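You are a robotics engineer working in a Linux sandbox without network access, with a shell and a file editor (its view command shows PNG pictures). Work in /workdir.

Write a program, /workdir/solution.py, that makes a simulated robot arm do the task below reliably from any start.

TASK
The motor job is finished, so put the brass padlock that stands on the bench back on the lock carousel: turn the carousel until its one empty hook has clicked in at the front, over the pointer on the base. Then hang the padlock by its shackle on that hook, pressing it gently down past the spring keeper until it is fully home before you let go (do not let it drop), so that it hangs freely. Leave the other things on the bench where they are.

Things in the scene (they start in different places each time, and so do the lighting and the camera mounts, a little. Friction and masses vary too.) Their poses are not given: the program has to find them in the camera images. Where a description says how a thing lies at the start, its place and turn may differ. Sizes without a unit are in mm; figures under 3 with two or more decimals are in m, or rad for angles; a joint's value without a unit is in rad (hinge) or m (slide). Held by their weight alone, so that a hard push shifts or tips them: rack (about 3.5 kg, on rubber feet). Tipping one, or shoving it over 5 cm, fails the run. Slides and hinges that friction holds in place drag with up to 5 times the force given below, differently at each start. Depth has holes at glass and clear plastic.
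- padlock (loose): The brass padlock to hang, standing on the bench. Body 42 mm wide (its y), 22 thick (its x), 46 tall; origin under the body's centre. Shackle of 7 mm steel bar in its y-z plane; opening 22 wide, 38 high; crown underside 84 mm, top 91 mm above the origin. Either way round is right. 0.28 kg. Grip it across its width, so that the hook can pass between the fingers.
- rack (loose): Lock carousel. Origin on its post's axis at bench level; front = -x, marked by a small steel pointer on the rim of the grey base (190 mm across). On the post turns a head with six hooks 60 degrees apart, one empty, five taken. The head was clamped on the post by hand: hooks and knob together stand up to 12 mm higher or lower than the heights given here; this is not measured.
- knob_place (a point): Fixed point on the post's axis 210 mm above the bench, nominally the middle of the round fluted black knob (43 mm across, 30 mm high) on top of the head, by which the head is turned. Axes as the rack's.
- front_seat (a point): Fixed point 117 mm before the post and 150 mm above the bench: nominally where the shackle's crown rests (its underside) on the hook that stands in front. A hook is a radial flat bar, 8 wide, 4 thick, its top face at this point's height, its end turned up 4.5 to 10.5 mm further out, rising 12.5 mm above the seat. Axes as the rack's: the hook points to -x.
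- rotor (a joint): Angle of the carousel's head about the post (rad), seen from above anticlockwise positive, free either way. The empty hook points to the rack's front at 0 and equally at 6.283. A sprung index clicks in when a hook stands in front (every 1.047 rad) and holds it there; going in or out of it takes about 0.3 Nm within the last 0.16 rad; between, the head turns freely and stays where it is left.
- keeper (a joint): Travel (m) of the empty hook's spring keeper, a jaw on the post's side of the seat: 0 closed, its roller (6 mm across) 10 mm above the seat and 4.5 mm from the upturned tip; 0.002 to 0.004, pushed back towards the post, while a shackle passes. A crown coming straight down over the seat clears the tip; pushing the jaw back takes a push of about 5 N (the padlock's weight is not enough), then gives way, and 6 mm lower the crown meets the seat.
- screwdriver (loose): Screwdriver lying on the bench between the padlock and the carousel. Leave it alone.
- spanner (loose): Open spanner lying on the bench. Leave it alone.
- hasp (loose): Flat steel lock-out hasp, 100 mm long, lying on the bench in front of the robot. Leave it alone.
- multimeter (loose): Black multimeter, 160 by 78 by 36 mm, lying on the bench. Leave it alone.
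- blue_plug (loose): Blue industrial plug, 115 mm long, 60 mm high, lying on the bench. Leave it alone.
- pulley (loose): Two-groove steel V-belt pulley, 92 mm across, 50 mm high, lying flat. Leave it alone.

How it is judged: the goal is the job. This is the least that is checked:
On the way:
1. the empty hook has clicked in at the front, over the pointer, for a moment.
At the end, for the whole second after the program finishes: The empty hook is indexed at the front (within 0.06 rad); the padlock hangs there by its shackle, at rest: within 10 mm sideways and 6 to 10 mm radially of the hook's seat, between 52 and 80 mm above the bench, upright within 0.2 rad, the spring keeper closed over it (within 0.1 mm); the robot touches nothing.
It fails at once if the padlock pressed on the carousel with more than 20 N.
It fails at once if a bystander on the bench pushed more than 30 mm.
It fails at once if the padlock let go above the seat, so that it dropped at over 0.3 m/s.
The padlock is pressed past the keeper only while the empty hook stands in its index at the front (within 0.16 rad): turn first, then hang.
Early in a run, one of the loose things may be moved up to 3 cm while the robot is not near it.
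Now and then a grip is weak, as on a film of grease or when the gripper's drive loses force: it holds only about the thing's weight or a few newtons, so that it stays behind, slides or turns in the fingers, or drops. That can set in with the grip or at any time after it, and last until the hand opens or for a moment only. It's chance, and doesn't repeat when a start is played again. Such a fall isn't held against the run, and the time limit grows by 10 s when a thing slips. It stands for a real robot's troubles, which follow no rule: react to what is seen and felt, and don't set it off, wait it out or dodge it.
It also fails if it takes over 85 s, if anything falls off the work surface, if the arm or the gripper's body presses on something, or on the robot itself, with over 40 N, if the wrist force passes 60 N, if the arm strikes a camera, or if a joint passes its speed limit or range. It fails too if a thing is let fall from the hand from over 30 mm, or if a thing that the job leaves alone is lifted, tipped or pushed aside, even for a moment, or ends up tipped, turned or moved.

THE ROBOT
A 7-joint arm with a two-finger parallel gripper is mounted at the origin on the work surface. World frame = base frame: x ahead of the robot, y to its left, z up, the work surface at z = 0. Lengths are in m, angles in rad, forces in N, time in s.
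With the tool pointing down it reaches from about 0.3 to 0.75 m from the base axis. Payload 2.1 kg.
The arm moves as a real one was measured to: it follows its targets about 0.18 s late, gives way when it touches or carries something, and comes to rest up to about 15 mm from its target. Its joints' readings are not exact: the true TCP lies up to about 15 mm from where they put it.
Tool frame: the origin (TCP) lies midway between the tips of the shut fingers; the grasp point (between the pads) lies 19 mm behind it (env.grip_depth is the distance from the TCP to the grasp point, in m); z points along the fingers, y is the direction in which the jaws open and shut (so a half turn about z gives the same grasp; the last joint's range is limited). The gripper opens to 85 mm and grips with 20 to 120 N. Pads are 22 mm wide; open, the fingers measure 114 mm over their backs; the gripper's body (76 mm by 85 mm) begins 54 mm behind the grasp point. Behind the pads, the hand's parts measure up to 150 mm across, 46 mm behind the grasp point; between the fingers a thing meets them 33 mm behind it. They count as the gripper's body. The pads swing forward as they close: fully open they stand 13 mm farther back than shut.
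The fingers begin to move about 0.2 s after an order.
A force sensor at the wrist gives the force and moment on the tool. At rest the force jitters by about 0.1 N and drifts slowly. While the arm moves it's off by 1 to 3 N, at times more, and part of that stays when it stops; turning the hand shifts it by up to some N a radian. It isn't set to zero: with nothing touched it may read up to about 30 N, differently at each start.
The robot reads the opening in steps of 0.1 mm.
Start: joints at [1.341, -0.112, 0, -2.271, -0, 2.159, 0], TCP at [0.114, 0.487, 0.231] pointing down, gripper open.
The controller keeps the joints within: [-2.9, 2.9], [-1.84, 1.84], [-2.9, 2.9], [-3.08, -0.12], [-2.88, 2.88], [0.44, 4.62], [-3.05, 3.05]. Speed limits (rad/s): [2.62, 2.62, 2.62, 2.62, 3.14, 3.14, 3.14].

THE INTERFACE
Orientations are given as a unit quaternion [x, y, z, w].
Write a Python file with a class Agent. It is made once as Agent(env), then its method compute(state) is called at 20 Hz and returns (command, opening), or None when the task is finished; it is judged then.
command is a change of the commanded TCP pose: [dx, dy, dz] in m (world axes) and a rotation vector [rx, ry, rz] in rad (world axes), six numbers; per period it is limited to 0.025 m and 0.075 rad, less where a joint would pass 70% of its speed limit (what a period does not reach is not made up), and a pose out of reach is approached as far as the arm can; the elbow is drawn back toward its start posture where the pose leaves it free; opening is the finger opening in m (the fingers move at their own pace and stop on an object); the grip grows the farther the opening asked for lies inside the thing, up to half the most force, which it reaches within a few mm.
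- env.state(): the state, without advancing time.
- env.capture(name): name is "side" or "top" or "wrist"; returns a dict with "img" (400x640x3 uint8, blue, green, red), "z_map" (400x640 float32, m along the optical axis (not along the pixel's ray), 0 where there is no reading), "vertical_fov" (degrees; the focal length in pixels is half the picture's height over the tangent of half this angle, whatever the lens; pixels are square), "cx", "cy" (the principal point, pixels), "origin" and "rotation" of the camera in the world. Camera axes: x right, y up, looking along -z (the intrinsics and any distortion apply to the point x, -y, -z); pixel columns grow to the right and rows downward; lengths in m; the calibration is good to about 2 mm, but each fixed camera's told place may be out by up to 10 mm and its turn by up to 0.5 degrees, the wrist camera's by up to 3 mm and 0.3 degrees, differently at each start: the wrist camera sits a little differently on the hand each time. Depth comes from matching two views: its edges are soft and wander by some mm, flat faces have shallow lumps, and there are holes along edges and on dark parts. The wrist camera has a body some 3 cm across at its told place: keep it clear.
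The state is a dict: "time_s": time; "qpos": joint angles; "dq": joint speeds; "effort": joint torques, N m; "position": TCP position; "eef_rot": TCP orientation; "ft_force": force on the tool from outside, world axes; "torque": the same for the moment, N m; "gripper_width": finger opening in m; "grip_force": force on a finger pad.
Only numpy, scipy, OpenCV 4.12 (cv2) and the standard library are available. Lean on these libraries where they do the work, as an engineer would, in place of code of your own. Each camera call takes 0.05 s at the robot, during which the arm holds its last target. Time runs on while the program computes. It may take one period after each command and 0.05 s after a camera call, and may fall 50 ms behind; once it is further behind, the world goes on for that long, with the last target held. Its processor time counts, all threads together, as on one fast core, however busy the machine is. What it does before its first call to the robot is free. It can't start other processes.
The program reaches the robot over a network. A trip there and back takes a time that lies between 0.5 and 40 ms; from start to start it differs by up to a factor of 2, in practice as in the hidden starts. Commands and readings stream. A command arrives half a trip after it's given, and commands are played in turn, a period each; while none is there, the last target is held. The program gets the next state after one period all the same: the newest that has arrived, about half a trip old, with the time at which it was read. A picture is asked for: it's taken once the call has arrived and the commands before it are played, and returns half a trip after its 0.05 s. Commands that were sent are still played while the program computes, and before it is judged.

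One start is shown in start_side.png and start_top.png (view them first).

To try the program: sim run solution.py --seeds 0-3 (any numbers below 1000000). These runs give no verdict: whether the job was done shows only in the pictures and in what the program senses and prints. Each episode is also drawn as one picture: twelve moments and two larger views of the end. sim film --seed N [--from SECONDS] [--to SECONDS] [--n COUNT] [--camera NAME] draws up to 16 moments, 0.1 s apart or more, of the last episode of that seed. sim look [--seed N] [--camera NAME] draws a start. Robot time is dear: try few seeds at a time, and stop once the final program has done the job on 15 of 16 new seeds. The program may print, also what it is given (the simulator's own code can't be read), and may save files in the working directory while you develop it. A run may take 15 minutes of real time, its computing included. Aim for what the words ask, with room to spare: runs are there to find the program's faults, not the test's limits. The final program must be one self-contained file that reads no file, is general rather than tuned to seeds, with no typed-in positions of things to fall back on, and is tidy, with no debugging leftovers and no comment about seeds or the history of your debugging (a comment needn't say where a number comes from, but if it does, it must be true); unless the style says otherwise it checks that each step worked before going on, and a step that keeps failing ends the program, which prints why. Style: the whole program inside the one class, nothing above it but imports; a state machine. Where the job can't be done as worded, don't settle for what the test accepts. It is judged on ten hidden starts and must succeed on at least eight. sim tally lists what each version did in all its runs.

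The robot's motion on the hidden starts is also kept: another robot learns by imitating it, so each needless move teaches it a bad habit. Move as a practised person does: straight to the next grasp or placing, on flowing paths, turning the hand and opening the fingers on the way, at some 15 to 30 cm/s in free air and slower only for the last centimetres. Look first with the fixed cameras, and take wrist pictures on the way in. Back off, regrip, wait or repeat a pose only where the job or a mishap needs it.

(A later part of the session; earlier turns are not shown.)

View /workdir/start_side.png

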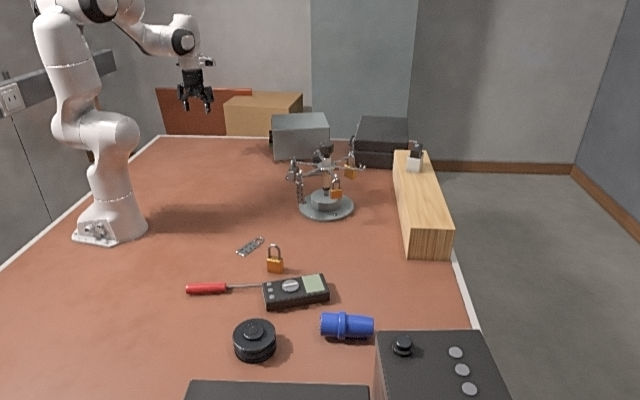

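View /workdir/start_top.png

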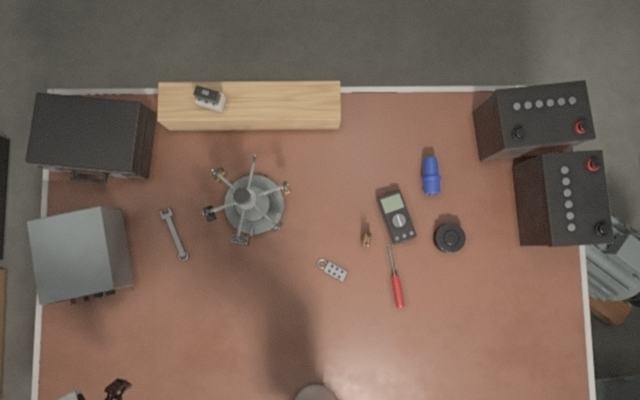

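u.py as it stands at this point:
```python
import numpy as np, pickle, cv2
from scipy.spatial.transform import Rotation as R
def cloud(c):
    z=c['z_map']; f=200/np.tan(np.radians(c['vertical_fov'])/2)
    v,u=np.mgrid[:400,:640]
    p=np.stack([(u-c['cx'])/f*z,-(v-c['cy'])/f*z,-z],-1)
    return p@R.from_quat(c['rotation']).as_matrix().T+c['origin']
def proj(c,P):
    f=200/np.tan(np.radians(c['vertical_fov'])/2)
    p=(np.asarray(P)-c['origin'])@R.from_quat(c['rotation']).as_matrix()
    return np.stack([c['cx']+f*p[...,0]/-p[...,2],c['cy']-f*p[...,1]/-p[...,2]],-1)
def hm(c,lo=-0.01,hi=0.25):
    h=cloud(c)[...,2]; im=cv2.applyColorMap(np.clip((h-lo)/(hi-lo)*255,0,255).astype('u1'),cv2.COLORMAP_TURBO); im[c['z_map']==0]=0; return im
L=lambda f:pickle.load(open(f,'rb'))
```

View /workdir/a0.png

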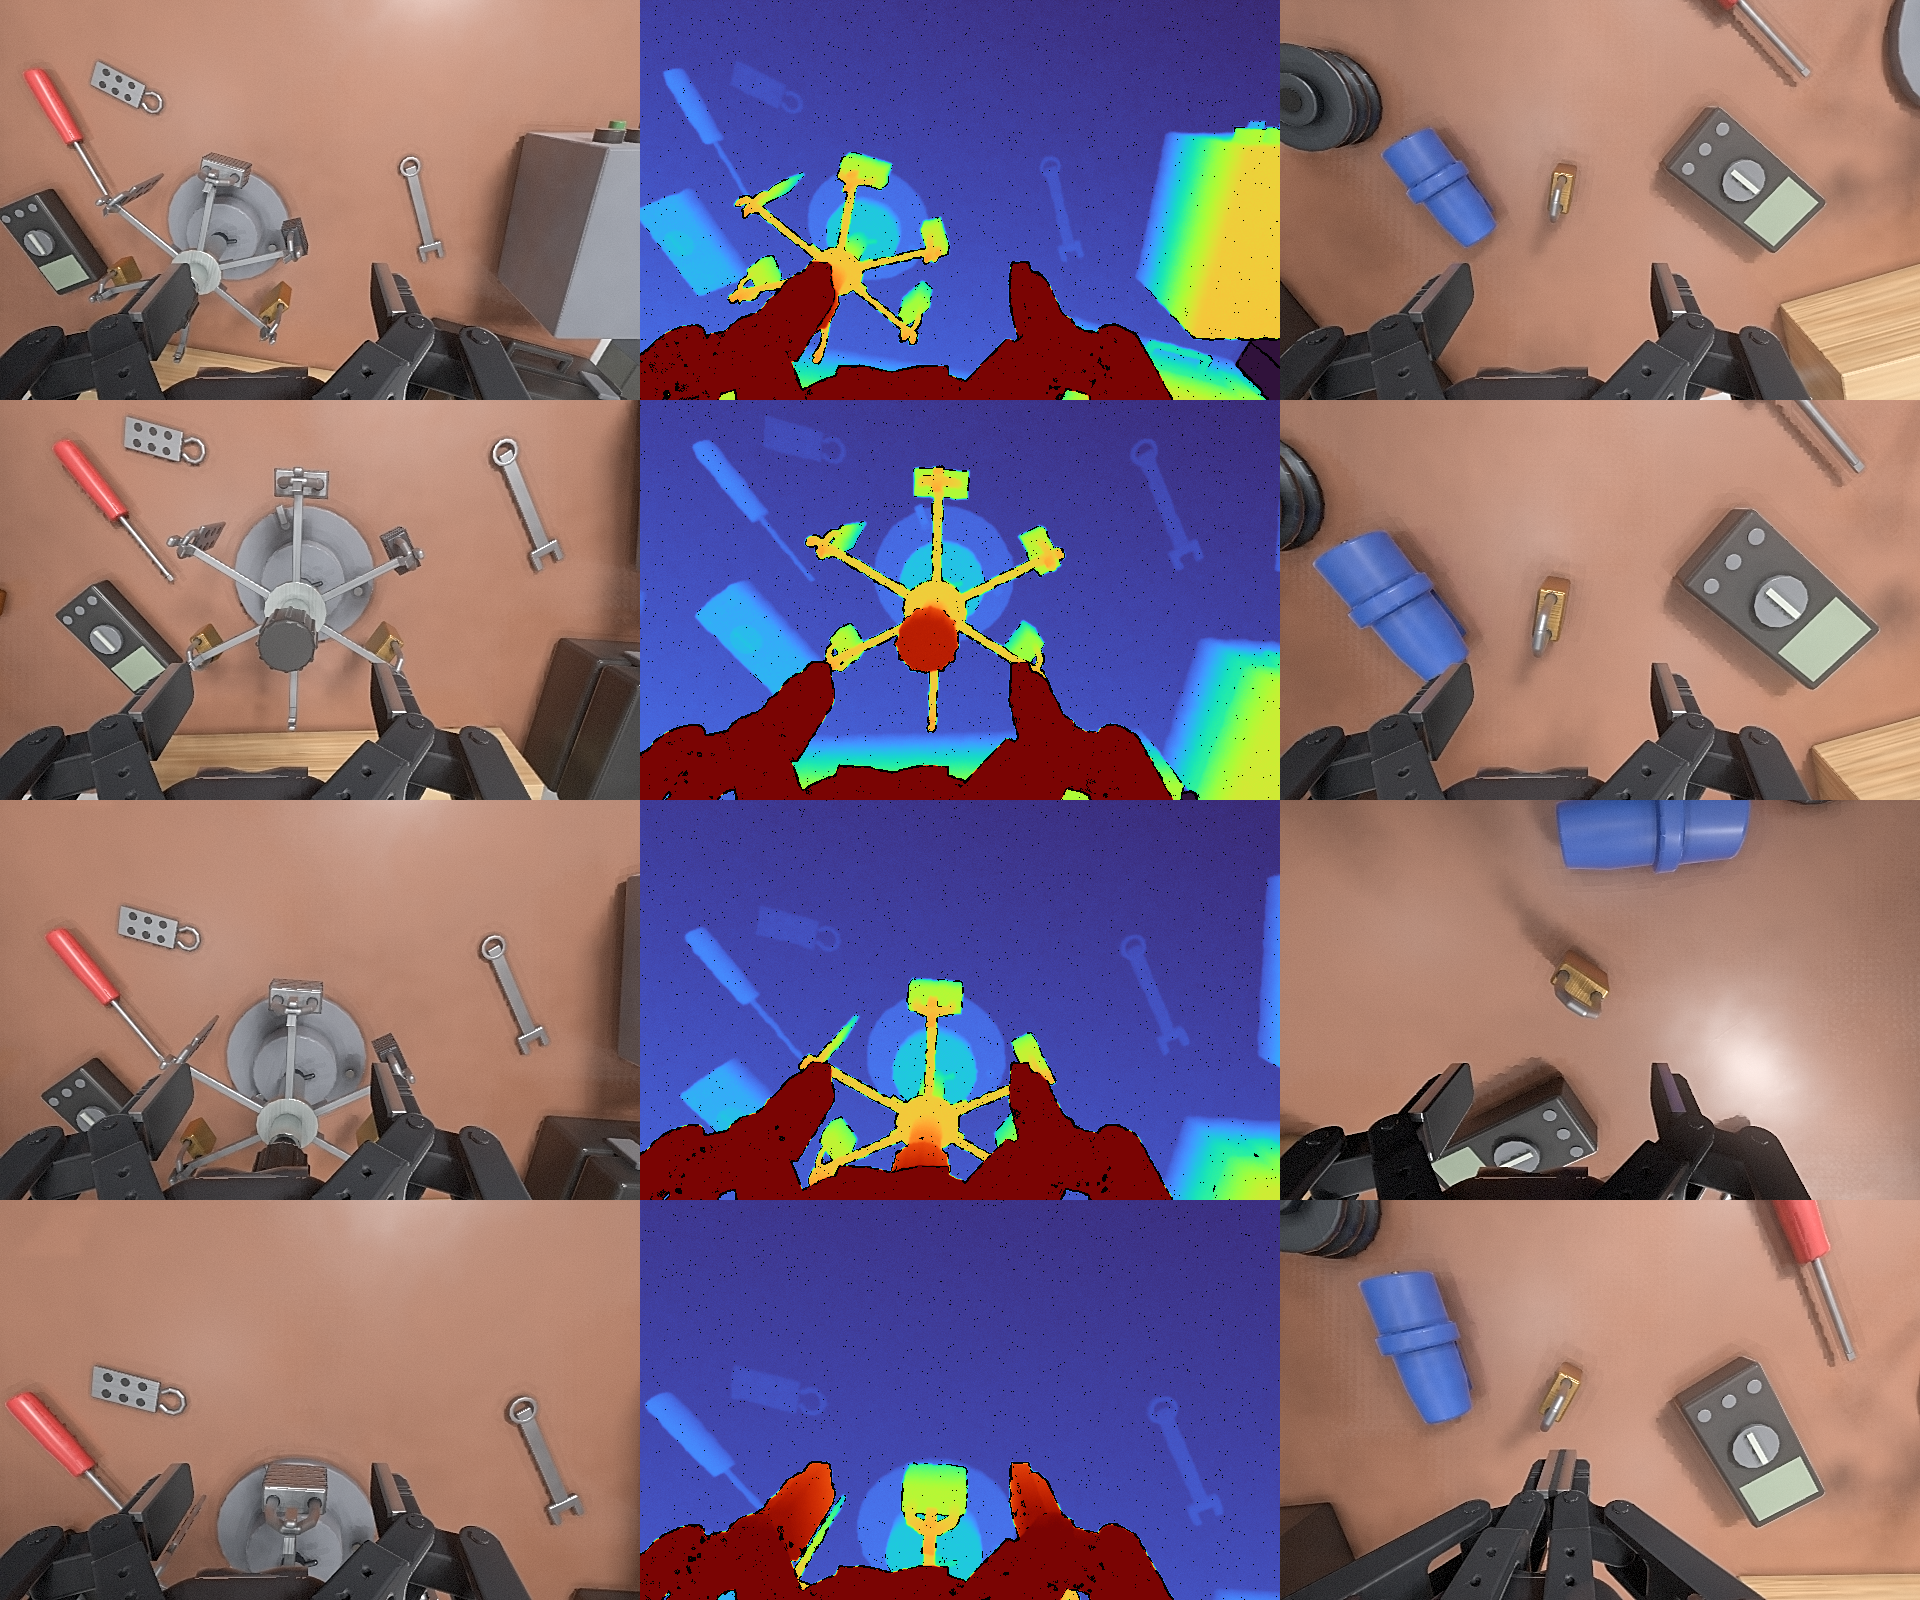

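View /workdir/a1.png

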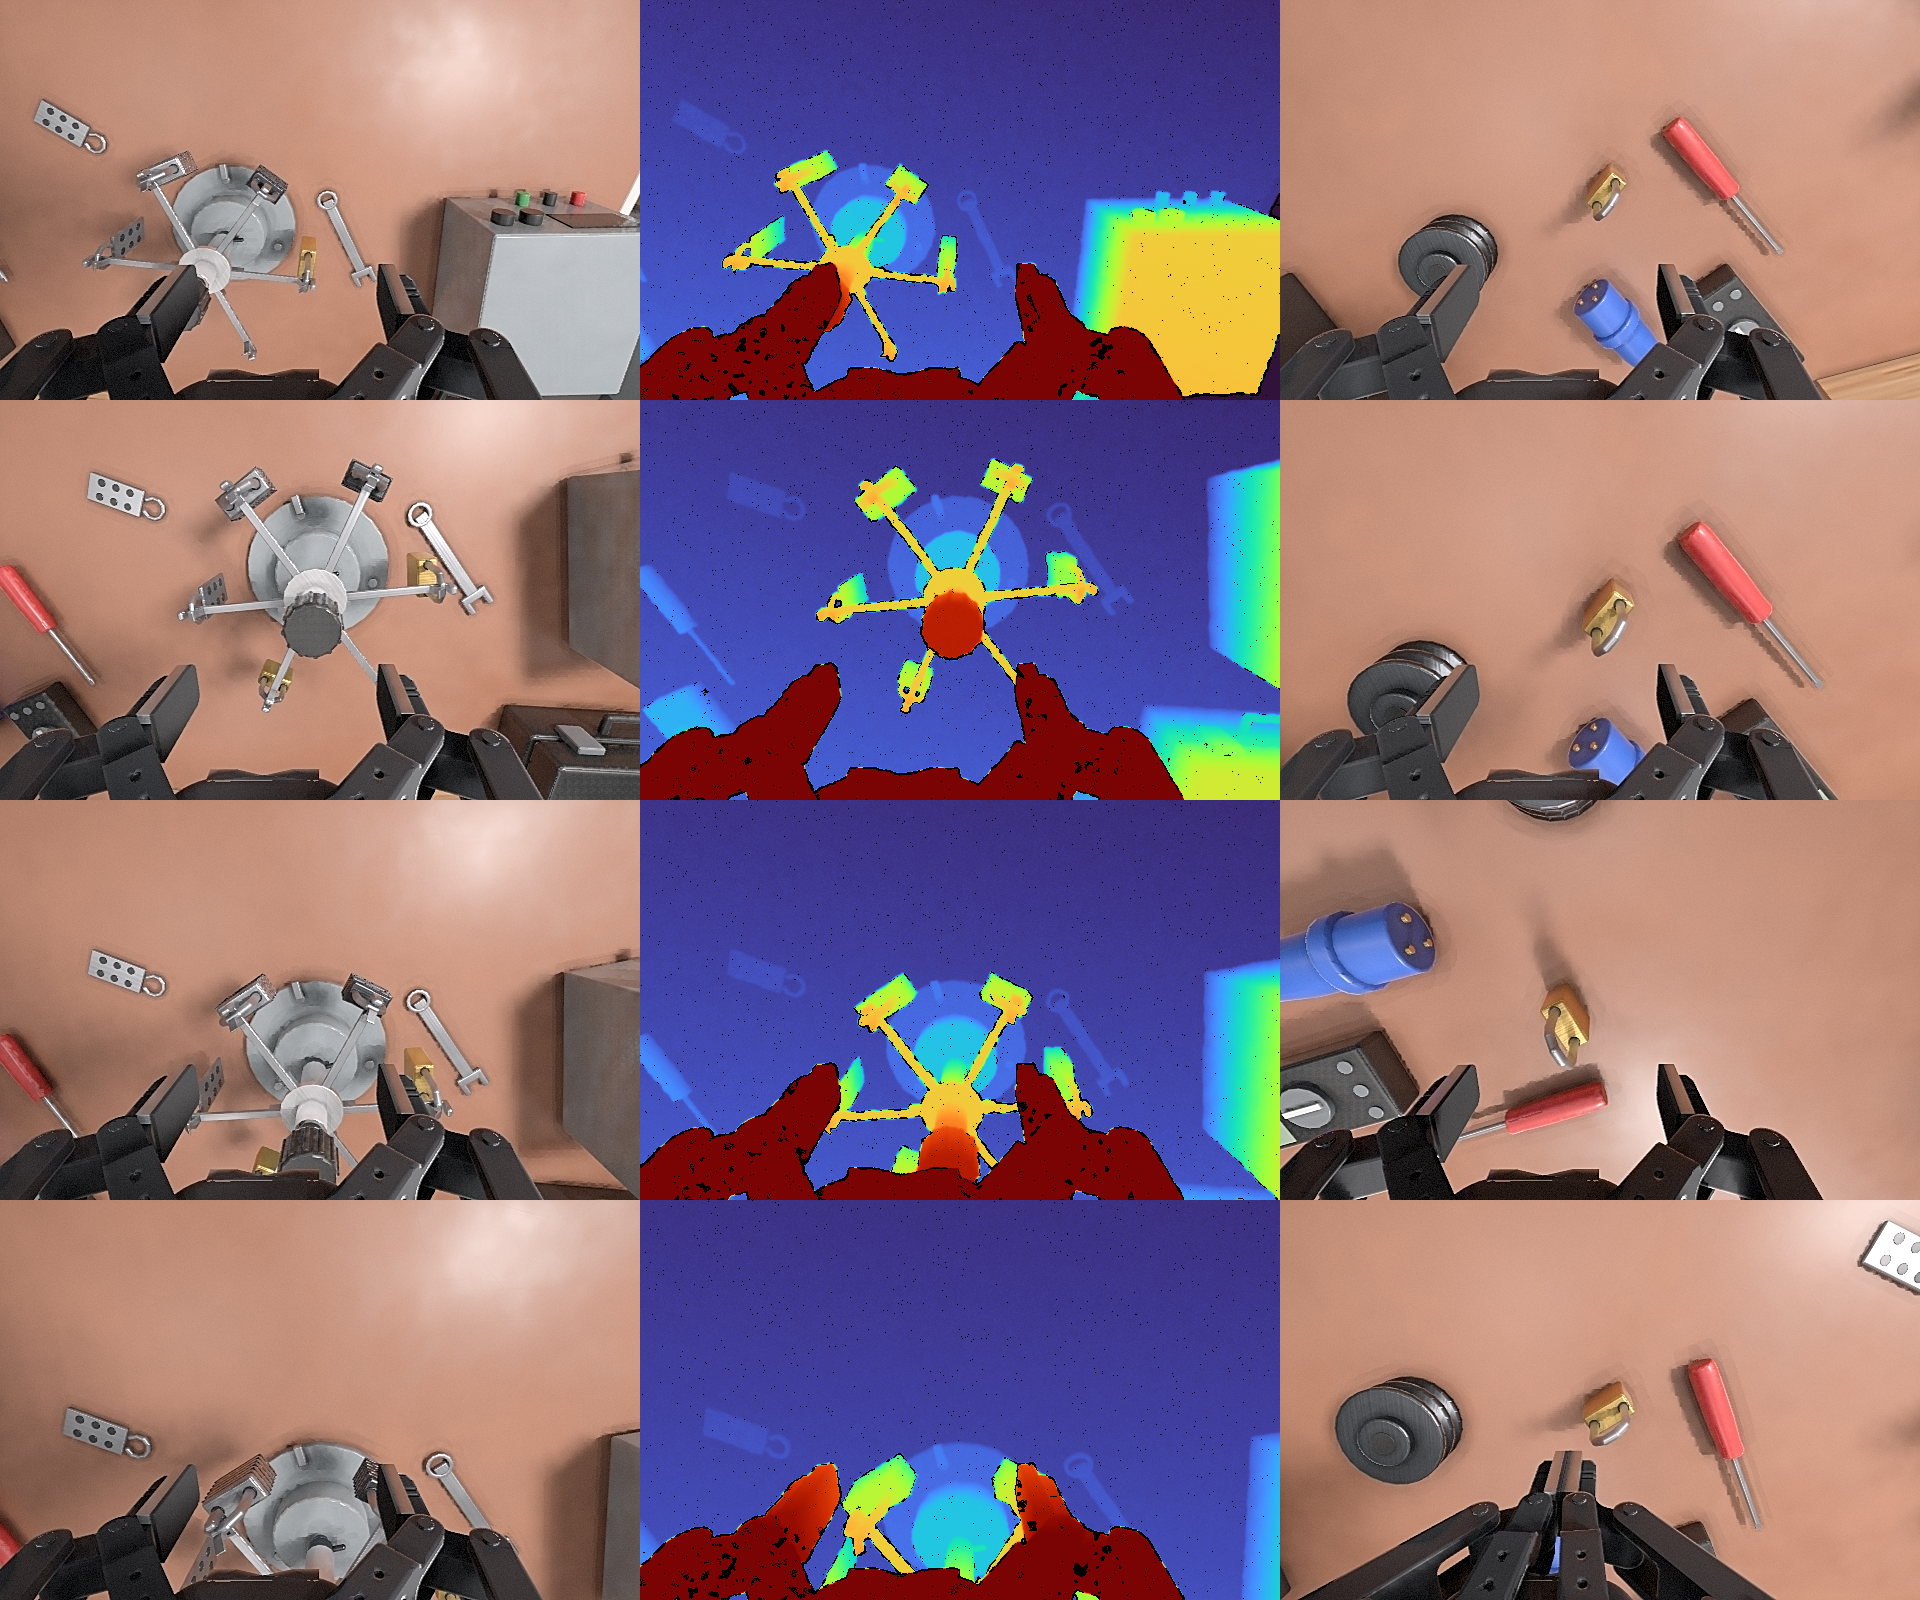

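```bash
cd /workdir; cat > t2.py <<'E'
from u import *
from scipy import ndimage as ni
def plane(P,ok):
    t=P[ok&(abs(P[...,2])<.025)][::7]
    for k in range(6):
        A=np.c_[t[:,:2],np.ones(len(t))];w=np.linalg.lstsq(A,t[:,2],rcond=None)[0];r=t[:,2]-A@w;t=t[abs(r)<2.5*r.std()]
    return w,r.std(),t.mean(0)
rows=[]
for k in (0,1):
  log,pics=L(f'd/e{k}.pkl')
  for i,c in enumerate(pics):
    P=cloud(c);ok=c['z_map']>0
    w,s,m=plane(P,ok)
    Rt=R.from_quat(c['st']['eef_rot']);Q=(P-c['st']['position'])@Rt.as_matrix()
    print(k,i,w[:2].round(4),round(s,4),m.round(4),Rt.inv().apply(c['origin']-c['st']['position']).round(4))
    if i<3:
        far=ok&(Q[...,2]>.01)
        q=P[far&(P[...,2]>.145)&(P[...,2]<.25)]
        if i==1:
            zt=np.percentile(q[:,2],98);t=q[q[:,2]>zt-.004];c0=t.mean(0);print('knob',c0.round(4),np.ptp(t,axis=0))
            q=P[far];r=np.hypot(*(q[:,:2]-c0[:2]).T)
            im=np.zeros((750,480,3),'u1');im[np.clip((720-q[:,2]*3000).astype(int),0,749)[r<.159],(r*3000).astype(int)[r<.159]]=255
            im[[720-450,720-675,720],:,2]=255;im[:,351,2]=255
            rows.append(im)
    if i in (5,7):
        for sg in(-1,1):
            f=Q[ok&(Q[...,2]<.003)&(Q[...,2]>-.03)&(Q[...,1]*sg>0)&(abs(Q[...,0])<.02)]
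            print('  finger',np.percentile(f,[1,10,50,90,99],axis=0).T.round(4).tolist())
cv2.imwrite('a.png',np.hstack(rows))
log,pics=L('d/e0.pkl')
z=lambda im,a,b,c,d:cv2.resize(im[a:b,c:d],None,fx=5,fy=5,interpolation=cv2.INTER_NEAREST)
log,p1=L('d/e1.pkl')
cv2.imwrite('b.png',np.vstack([np.hstack([z(pics[1]['img'],250,350,240,340),z(hm(pics[1],.13,.18),250,350,240,340),z(pics[7]['img'],220,320,250,350)]),np.hstack([z(p1[5]['img'],165,265,280,380),z(hm(p1[5],0,.11),165,265,280,380),z(hm(p1[6],0,.11),175,275,240,340)])]))
E
python3 t2.py
```

View /workdir/a.png

View /workdir/b.png

```text
0 0 [ 0.028  -0.0031] 0.0008 [0.4957 0.256  0.008 ] [-0.0832 -0.0175 -0.1431]
0 1 [ 0.0267 -0.01  ] 0.0008 [0.6059 0.174  0.0083] [-0.0832 -0.0175 -0.1431]
knob [0.6219 0.1545 0.2294] [0.15320093 0.39891622 0.02271151]
0 2 [ 0.0271 -0.0074] 0.0008 [0.4897 0.1991 0.0067] [-0.0832 -0.0174 -0.1431]
0 3 [ 0.0265 -0.0048] 0.0007 [0.4311 0.2093 0.0063] [-0.0832 -0.0174 -0.1431]
0 4 [ 0.0157 -0.0247] 0.0007 [ 0.6477 -0.2608  0.0086] [-0.0832 -0.0174 -0.1432]
0 5 [ 0.0166 -0.024 ] 0.0007 [ 0.6356 -0.2483  0.0079] [-0.0832 -0.0175 -0.1432]
  finger [[-0.0104, -0.0101, -0.0059, 0.0077, 0.0184], [-0.0619, -0.0511, -0.0418, -0.0399, -0.0397], [-0.0299, -0.029, -0.0245, -0.0153, 0.0005]]
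  finger [[-0.0104, -0.0097, -0.0026, 0.009, 0.0184], [0.0445, 0.0448, 0.0454, 0.0543, 0.0728], [-0.0299, -0.0289, -0.0237, -0.0166, -0.0031]]
0 6 [ 0.0187 -0.0198] 0.0006 [ 0.6108 -0.2784  0.008 ] [-0.0832 -0.0175 -0.1431]
0 7 [ 0.017  -0.0238] 0.0007 [ 0.6392 -0.2409  0.0079] [-0.0834 -0.017  -0.1432]
  finger [[-0.0107, -0.0103, -0.0064, -0.0042, 0.0144], [-0.0283, -0.0099, -0.0051, -0.0011, -0.0001], [-0.0298, -0.0278, -0.0199, -0.0099, -0.0022]]
  finger [[-0.0108, -0.0104, -0.0097, -0.0056, 0.0125], [0.0002, 0.0016, 0.0073, 0.0155, 0.0441], [-0.0298, -0.0281, -0.0191, -0.0094, -0.0007]]
1 0 [0.0281 0.0003] 0.0009 [0.3784 0.3219 0.006 ] [-0.0832 -0.0175 -0.1431]
1 1 [ 0.0269 -0.0072] 0.0008 [0.5116 0.2125 0.007 ] [-0.0832 -0.0175 -0.1431]
knob [0.4975 0.2449 0.229 ] [0.18247846 0.43053456 0.02357926]
1 2 [ 0.0269 -0.0042] 0.0008 [0.3831 0.2342 0.0055] [-0.0832 -0.0174 -0.1431]
1 3 [ 0.0253 -0.0015] 0.0007 [0.3192 0.2502 0.0052] [-0.0832 -0.0174 -0.1431]
1 4 [ 0.0124 -0.0265] 0.0007 [ 0.5085 -0.2692  0.0062] [-0.0833 -0.0174 -0.1432]
1 5 [ 0.0131 -0.0259] 0.0007 [ 0.4979 -0.2643  0.006 ] [-0.0832 -0.0174 -0.1432]
  finger [[-0.0098, -0.0094, -0.0053, 0.0079, 0.0182], [-0.0611, -0.0544, -0.0449, -0.0428, -0.0426], [-0.0299, -0.0291, -0.0241, -0.0154, 0.0002]]
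  finger [[-0.0099, -0.0092, -0.0022, 0.009, 0.0173], [0.0419, 0.0422, 0.0428, 0.0514, 0.067], [-0.0299, -0.029, -0.0238, -0.0165, -0.0038]]
1 6 [ 0.0191 -0.0197] 0.0006 [ 0.4458 -0.3021  0.006 ] [-0.0832 -0.0174 -0.1431]
1 7 [ 0.0146 -0.0265] 0.0007 [ 0.5015 -0.2667  0.0061] [-0.0832 -0.0174 -0.1431]
  finger [[-0.0099, -0.0095, -0.0073, -0.0049, 0.0064], [-0.0138, -0.0123, -0.0068, -0.0014, -0.0001], [-0.0299, -0.0283, -0.0202, -0.0096, 0.0005]]
  finger [[-0.0096, -0.0092, -0.0071, -0.0044, 0.0134], [0.0002, 0.0013, 0.0066, 0.0125, 0.0452], [-0.0297, -0.0279, -0.0198, -0.0098, 0.0]]
```

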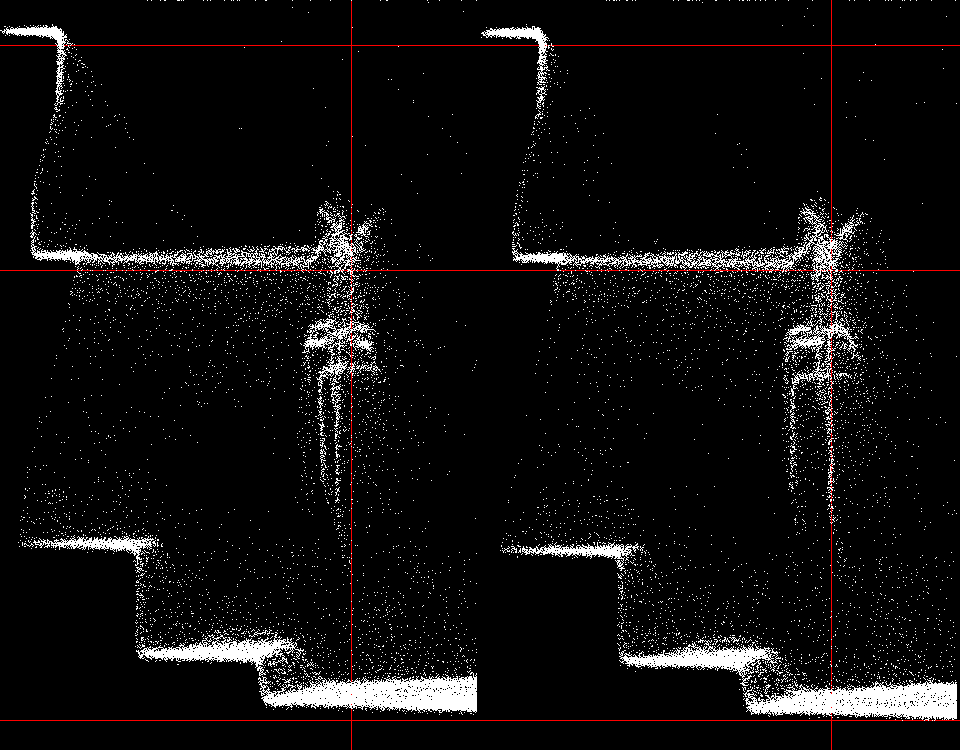

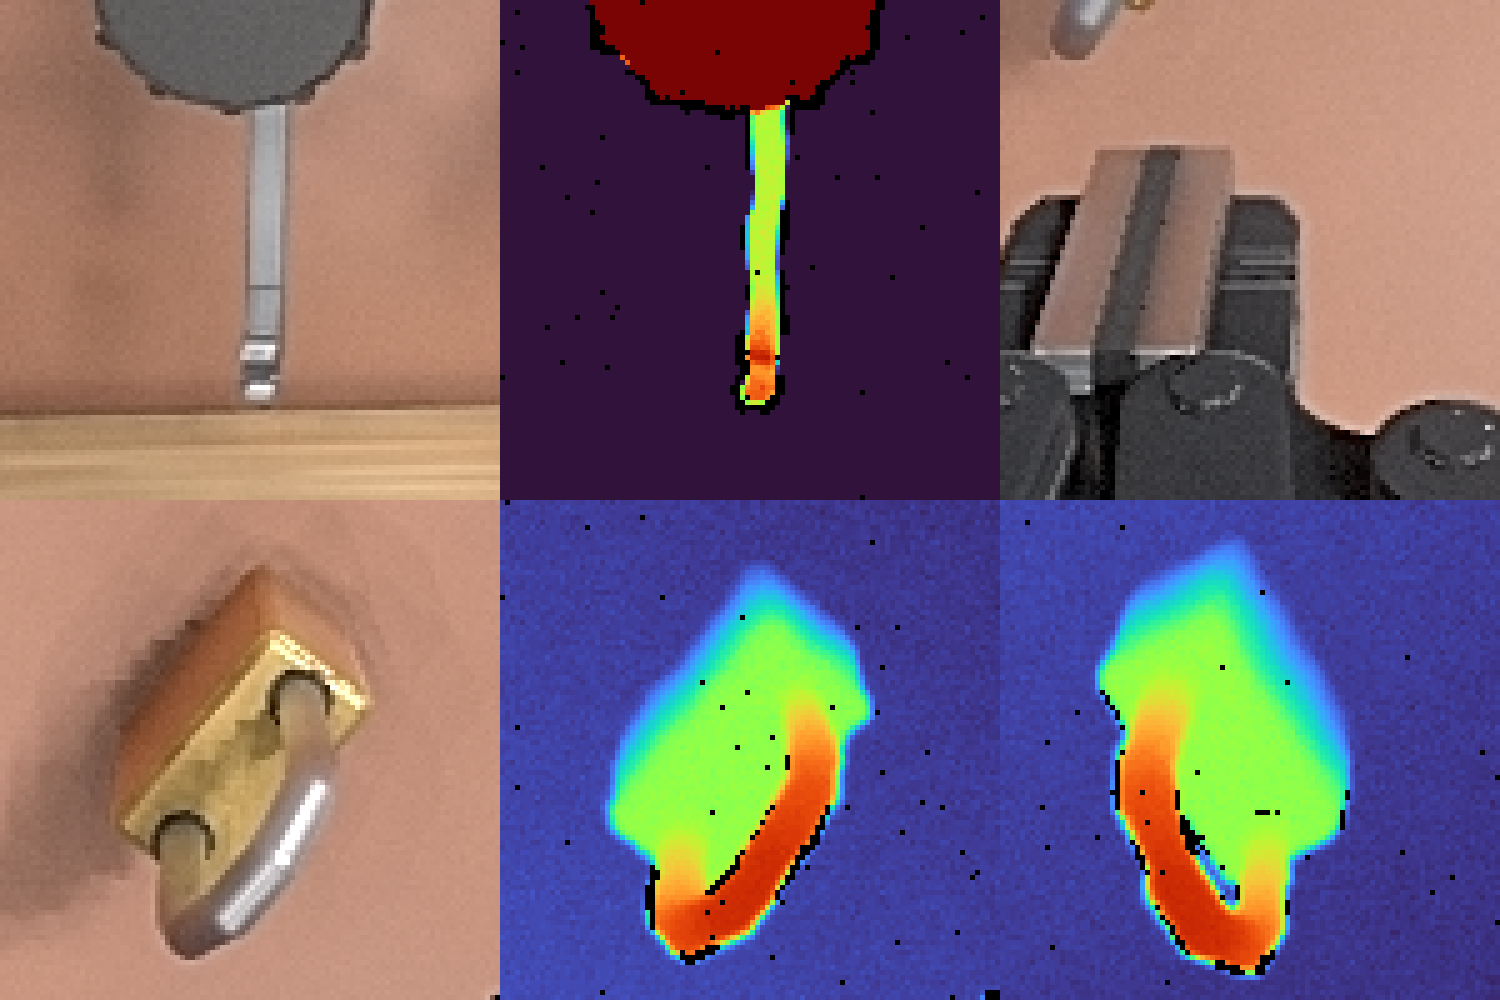

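```bash
cd /workdir; cat > t3.py <<'E'
from u import *
from scipy.optimize import least_squares
def fk(q):
    a=[0,0,0,.0825,-.0825,0,.088];d=[.333,0,.316,0,.384,0,0];al=np.array([0,-1,1,1,-1,1,1])*np.pi/2
    T=np.eye(4);Z=[];O=[]
    for i in range(7):
        c,s,ca,sa=np.cos(q[i]),np.sin(q[i]),np.cos(al[i]),np.sin(al[i])
        T=T@np.array([[c,-s,0,a[i]],[s*ca,c*ca,-sa,-sa*d[i]],[s*sa,c*sa,ca,ca*d[i]],[0,0,0,1]]);Z.append(T[:3,2]);O.append(T[:3,3])
    return T,np.array(Z),np.array(O)
if __name__=='__main__':
  A=[];B=[]
  for k in (0,1):
    log,pics=L(f'd/e{k}.pkl')
    st=log[0][0];T,Z,O=fk(st['qpos']);print(T[:3,:3].T@(st['position']-T[:3,3]))
    S=np.zeros(7);qp=st['qpos']
    t=np.array([l[0]['time_s'] for l in log]);Q=np.array([l[0]['qpos'] for l in log]);V=np.gradient(Q,t,axis=0)
    for i,(st,p,q) in enumerate(log[:-4]):
        T,Z,O=fk(st['qpos']);J=np.vstack([np.cross(Z,st['position']-O).T,Z.T])
        S=np.clip(S+(st['qpos']-qp)/.002,-1,1);qp=st['qpos']
        e=np.r_[p-st['position'],(R.from_quat(q)*R.from_quat(st['eef_rot']).inv()).as_rotvec()]
        W=np.array([1,1,1,.2,.2,.2])
        A.append(W[:,None]*np.hstack([J*V[i+2],J*S]));B.append(W*e)
    print(Q[::20].round(3))
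  A=np.vstack(A);B=np.concatenate(B);w=np.linalg.lstsq(A,B,rcond=None)[0];print(w.reshape(-1,7).round(4),(B-A@w).reshape(-1,6).std(0))
  for k in (0,1):
    log,pics=L(f'd/e{k}.pkl');t=np.array([l[0]['time_s'] for l in log]);C=np.array([l[1] for l in log]);P=np.array([l[0]['position'] for l in log])
    def f(x):
        m=P[0].copy();o=[]
        for i in range(len(t)):
            if i: m+=(np.array([np.interp(t[i]-x[0],t,C[:,j]) for j in range(3)])-m)*(1-np.exp(-(t[i]-t[i-1])/x[1]))
            o.append(m-P[i])
        return np.ravel(o)
    r=least_squares(f,[.08,.1]);print(r.x,r.fun.std())
E
python3 t3.py
```

```text
[ 2.57583517e-17 -7.11243330e-16  2.80400000e-01]
[[ 1.341e+00 -1.130e-01 -0.000e+00 -2.270e+00  0.000e+00  2.159e+00
  -0.000e+00]
 [ 1.170e+00 -1.930e-01 -1.370e-01 -2.270e+00 -1.400e-02  2.082e+00
   8.500e-02]
 [ 8.280e-01 -8.000e-02 -2.990e-01 -1.986e+00 -2.900e-02  1.927e+00
   2.780e-01]
 [ 7.360e-01 -4.100e-02 -2.320e-01 -1.935e+00 -2.600e-02  1.906e+00
   2.990e-01]
 [ 5.100e-01  1.850e-01 -2.460e-01 -1.748e+00  2.600e-02  1.923e+00
   2.690e-01]
 [ 4.400e-01  2.120e-01 -1.830e-01 -1.715e+00  2.900e-02  1.923e+00
   2.670e-01]
 [ 4.340e-01 -2.500e-02 -1.100e-01 -2.084e+00  1.500e-02  2.039e+00
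   3.080e-01]
 [ 4.070e-01 -4.800e-02 -8.100e-02 -2.124e+00  1.400e-02  2.061e+00
   3.110e-01]
 [ 4.060e-01 -1.150e-01 -4.100e-02 -2.390e+00  1.400e-02  2.254e+00
   3.480e-01]
 [ 3.880e-01 -1.360e-01 -3.700e-02 -2.401e+00  1.100e-02  2.256e+00
   3.490e-01]
 [ 2.620e-01 -3.080e-01 -1.140e-01 -2.402e+00 -2.800e-02  2.100e+00
   2.040e-01]
 [ 4.000e-03  1.030e-01 -2.670e-01 -2.031e+00  1.700e-02  2.144e+00
  -5.400e-02]
 [-2.190e-01  4.980e-01 -2.180e-01 -1.534e+00  9.500e-02  2.026e+00
  -1.350e-01]
 [-2.810e-01  5.330e-01 -1.450e-01 -1.527e+00  9.000e-02  2.046e+00
  -1.350e-01]
 [-3.200e-01  5.930e-01 -9.700e-02 -1.546e+00  7.000e-02  2.126e+00
  -1.350e-01]
 [-3.960e-01  5.930e-01  1.000e-03 -1.546e+00 -4.000e-03  2.129e+00
  -5.210e-01]
 [-5.260e-01  5.930e-01  1.610e-01 -1.548e+00 -1.070e-01  2.129e+00
  -1.706e+00]
 [-5.290e-01  5.930e-01  1.620e-01 -1.549e+00 -1.120e-01  2.129e+00
  -2.010e+00]
 [-4.350e-01  5.850e-01  4.300e-02 -1.549e+00 -3.600e-02  2.129e+00
  -1.661e+00]
 [-3.130e-01  5.580e-01 -1.080e-01 -1.549e+00  5.400e-02  2.110e+00
  -6.640e-01]]
[-1.29254129e-17 -6.79605730e-16  2.80400000e-01]
[[ 1.341e+00 -1.130e-01 -0.000e+00 -2.270e+00 -0.000e+00  2.159e+00
   0.000e+00]
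 [ 1.216e+00 -1.880e-01 -8.900e-02 -2.270e+00 -2.000e-03  2.086e+00
   1.740e-01]
 [ 9.520e-01 -2.120e-01 -1.890e-01 -2.128e+00 -2.000e-02  1.935e+00
   5.180e-01]
 [ 8.940e-01 -1.940e-01 -1.520e-01 -2.106e+00 -2.000e-02  1.926e+00
   5.430e-01]
 [ 6.890e-01 -5.600e-02 -2.200e-01 -2.045e+00 -2.000e-02  1.986e+00
   4.920e-01]
 [ 6.310e-01 -3.900e-02 -1.710e-01 -2.030e+00 -2.000e-02  1.987e+00
   4.880e-01]
 [ 6.240e-01 -2.420e-01 -6.700e-02 -2.323e+00 -2.000e-02  2.059e+00
   5.530e-01]
 [ 6.150e-01 -2.600e-01 -5.300e-02 -2.354e+00 -2.000e-02  2.076e+00
   5.580e-01]
 [ 6.200e-01 -3.110e-01  6.000e-03 -2.592e+00 -1.500e-02  2.257e+00
   6.190e-01]
 [ 6.200e-01 -3.370e-01 -2.000e-03 -2.604e+00 -1.500e-02  2.254e+00
   6.210e-01]
 [ 4.950e-01 -5.930e-01 -1.040e-01 -2.631e+00 -5.900e-02  2.034e+00
   4.710e-01]
 [ 1.410e-01 -3.010e-01 -4.360e-01 -2.458e+00 -1.480e-01  2.193e+00
   2.600e-02]
 [-1.140e-01  1.500e-01 -4.250e-01 -2.053e+00  5.700e-02  2.200e+00
  -2.500e-01]
 [-2.440e-01  1.890e-01 -2.920e-01 -2.051e+00  5.700e-02  2.225e+00
  -2.500e-01]
 [-3.340e-01  2.620e-01 -1.980e-01 -2.072e+00  5.700e-02  2.318e+00
  -2.500e-01]
 [-4.360e-01  2.620e-01 -9.100e-02 -2.072e+00  3.600e-02  2.322e+00
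  -6.860e-01]
 [-5.740e-01  2.620e-01  5.100e-02 -2.072e+00 -1.300e-02  2.323e+00
  -1.895e+00]
 [-5.910e-01  2.620e-01  6.800e-02 -2.072e+00 -1.700e-02  2.323e+00
  -2.185e+00]
 [-5.480e-01  2.530e-01  1.700e-02 -2.072e+00 -1.700e-02  2.323e+00
  -1.792e+00]
 [-4.610e-01  2.190e-01 -7.300e-02 -2.072e+00  4.000e-03  2.297e+00
  -7.610e-01]]
[[ 0.2582  0.3228  0.2709  0.311   0.3059  0.3521  0.2827]
 [-0.      0.0008 -0.0025  0.0022  0.0057  0.0009  0.0132]] [0.003717   0.00348056 0.00290111 0.00210258 0.0019184  0.00200815]
[0.24223827 0.062063  ] 0.004041386378656323
[0.19999947 0.1054091 ] 0.0034866852296812794
```

```bash
cd /workdir; cat > t4.py <<'E'
from t3 import *
import sys
for k in (0,1):
 for dl,tau,wd in [(.15,.1,.001),(.1,.1,.001),(.1,.15,.001),(.05,.2,.001),(.1,.15,.0002),(.1,.15,.004),(.15,.15,.001),(.05,.15,.001)]:
    A=[];B=[]
    log,pics=L(f'd/e{k}.pkl')
    t=np.array([l[0]['time_s'] for l in log]);Q=np.array([l[0]['qpos'] for l in log]);V=np.gradient(Q,t,axis=0)
    C=np.array([np.r_[l[1],(R.from_quat(l[2])*R.from_euler('x',np.pi)).as_rotvec()[2]] for l in log]);m=C[0].copy()
    S=np.zeros(7);qp=Q[0]
    for i,(st,p,q) in enumerate(log):
        if i: m+=(np.array([np.interp(t[i]-dl,t,C[:,j]) for j in range(4)])-m)*(1-np.exp(-(t[i]-t[i-1])/tau))
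        T,Z,O=fk(st['qpos']);J=np.vstack([np.cross(Z,st['position']-O).T,Z.T])
        S=np.clip(S+(st['qpos']-qp)/wd,-1,1);qp=st['qpos']
        e=np.r_[m[:3]-st['position'],(R.from_euler('z',m[3])*R.from_euler('x',np.pi)*R.from_quat(st['eef_rot']).inv()).as_rotvec()]
        W=np.array([1,1,1,.3,.3,.3])
        if t[i]>2.5: A.append(W[:,None]*np.hstack([J*V[i],J*S,J]));B.append(W*e)
    A=np.vstack(A);B=np.concatenate(B);w=np.linalg.lstsq(A,B,rcond=None)[0];print(dl,tau,wd,(B-A@w).reshape(-1,6).std(0).round(4));print(w.reshape(-1,7).round(4))
E
python3 t4.py
```

```text
0.15 0.1 0.001 [0.0028 0.002  0.0021 0.0021 0.0028 0.0019]
[[ 0.0223  0.1067  0.0431  0.0995  0.0541  0.1253  0.0536]
 [ 0.002   0.0035 -0.0003  0.0048  0.0103  0.0036  0.0143]
 [-0.0097 -0.0049  0.0093 -0.0037  0.0006  0.0051 -0.0053]]
0.1 0.1 0.001 [0.0031 0.0022 0.0024 0.0022 0.0029 0.002 ]
[[ 0.0706  0.1544  0.0983  0.1484  0.1221  0.1797  0.1033]
 [ 0.002   0.0034 -0.0008  0.0045  0.0096  0.003   0.0139]
 [-0.0103 -0.0047  0.0099 -0.0037  0.0002  0.0051 -0.0053]]
0.1 0.15 0.001 [0.0029 0.0023 0.0023 0.002  0.0028 0.0019]
[[ 0.0252  0.108   0.059   0.1014  0.0787  0.1309  0.0532]
 [ 0.0019  0.0034 -0.0012  0.0045  0.0098  0.0035  0.0142]
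 [-0.0101 -0.0048  0.0099 -0.0036  0.0002  0.0048 -0.0054]]
0.05 0.2 0.001 [0.0032 0.0028 0.0026 0.002  0.0028 0.0025]
[[ 0.028   0.11    0.0789  0.1041  0.1107  0.1381  0.0529]
 [ 0.0019  0.0032 -0.0023  0.0041  0.0092  0.0033  0.014 ]
 [-0.0104 -0.0047  0.0105 -0.0035 -0.0002  0.0043 -0.0054]]
0.1 0.15 0.0002 [0.0029 0.0023 0.0023 0.002  0.0027 0.0018]
[[ 0.0234  0.1076  0.0567  0.101   0.0749  0.1293  0.053 ]
 [ 0.0023  0.0035 -0.0007  0.0046  0.0101  0.0038  0.0145]
 [-0.0097 -0.0047  0.0094 -0.0036  0.0004  0.0047 -0.0055]]
0.1 0.15 0.004 [0.0029 0.0026 0.0023 0.0023 0.003  0.002 ]
[[ 0.0268  0.1094  0.0628  0.1027  0.1009  0.135   0.0532]
 [ 0.0014  0.0032 -0.0019  0.0044  0.0079  0.003   0.0142]
 [-0.0099 -0.005   0.0097 -0.004   0.0005  0.0051 -0.0056]]
0.15 0.15 0.001 [0.0027 0.0023 0.0022 0.0019 0.0027 0.0018]
[[-0.0222  0.0605  0.0097  0.0529  0.0201  0.0784  0.0031]
 [ 0.0018  0.0035 -0.0011  0.0048  0.0103  0.004   0.0146]
 [-0.0097 -0.0049  0.0095 -0.0036  0.0005  0.0047 -0.0054]]
0.05 0.15 0.001 [0.0033 0.0026 0.0026 0.0021 0.0029 0.0023]
[[ 0.0724  0.1545  0.1128  0.1491  0.1458  0.1844  0.1022]
 [ 0.0019  0.0033 -0.0017  0.0042  0.0092  0.0028  0.0139]
 [-0.0107 -0.0046  0.0105 -0.0036 -0.0003  0.0048 -0.0053]]
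0.15 0.1 0.001 [0.0029 0.0026 0.0022 0.0022 0.0023 0.0017]
[[ 3.760e-02  1.006e-01  2.850e-02  7.950e-02  7.180e-02  8.870e-02
   4.670e-02]
 [ 2.400e-03  3.200e-03 -1.000e-04  4.700e-03  6.700e-03  6.100e-03
   1.870e-02]
 [ 3.700e-03 -6.600e-03 -3.400e-03 -4.500e-03  6.900e-03  4.700e-03
  -9.100e-03]]
0.1 0.1 0.001 [0.0031 0.0029 0.0025 0.0024 0.0024 0.002 ]
[[ 0.0861  0.1473  0.0824  0.127   0.1313  0.1404  0.0978]
 [ 0.0023  0.0031 -0.0007  0.0044  0.0057  0.0056  0.0183]
 [ 0.0024 -0.0068 -0.0021 -0.0049  0.0066  0.0048 -0.009 ]]
0.1 0.15 0.001 [0.003  0.0029 0.0024 0.0023 0.0023 0.0018]
[[ 0.0371  0.1004  0.041   0.0795  0.0843  0.0908  0.0486]
 [ 0.0024  0.0031 -0.0011  0.0044  0.0056  0.006   0.0185]
 [ 0.0023 -0.0069 -0.002  -0.005   0.0065  0.0048 -0.009 ]]
0.05 0.2 0.001 [0.0033 0.0034 0.0026 0.0024 0.0022 0.0026]
[[ 3.580e-02  1.004e-01  5.740e-02  7.970e-02  1.005e-01  9.360e-02
   5.120e-02]
 [ 2.500e-03  2.900e-03 -2.300e-03  4.000e-03  4.300e-03  5.800e-03
   1.790e-02]
 [ 5.000e-04 -7.300e-03 -1.000e-04 -5.700e-03  5.900e-03  4.900e-03
  -8.900e-03]]
0.1 0.15 0.0002 [0.003  0.0029 0.0023 0.0022 0.0023 0.0018]
[[ 0.0353  0.1     0.0389  0.0792  0.0826  0.0894  0.0479]
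 [ 0.0028  0.0032 -0.0005  0.0045  0.006   0.0062  0.0187]
 [ 0.0024 -0.0069 -0.0022 -0.0049  0.0065  0.0047 -0.009 ]]
0.1 0.15 0.004 [0.0032 0.0029 0.0024 0.0024 0.0023 0.002 ]
[[ 0.0438  0.1014  0.0432  0.0803  0.0873  0.0942  0.0498]
 [ 0.001   0.0029 -0.0023  0.0043  0.0053  0.0056  0.0181]
 [ 0.0035 -0.0068 -0.0031 -0.005   0.0067  0.0047 -0.0088]]
0.15 0.15 0.001 [0.0029 0.0029 0.0022 0.0022 0.0022 0.0016]
[[-0.012   0.0534 -0.0083  0.0317  0.0294  0.0395 -0.002 ]
 [ 0.0025  0.0031 -0.0008  0.0046  0.0062  0.0064  0.0188]
 [ 0.0031 -0.0068 -0.0027 -0.0048  0.0066  0.0046 -0.009 ]]
0.05 0.15 0.001 [0.0033 0.0032 0.0027 0.0024 0.0023 0.0024]
[[ 0.0849  0.1458  0.0938  0.1258  0.143   0.1414  0.099 ]
 [ 0.0024  0.0029 -0.0016  0.0041  0.0046  0.0055  0.0181]
 [ 0.0008 -0.007  -0.0005 -0.0054  0.0061  0.005  -0.0089]]
```

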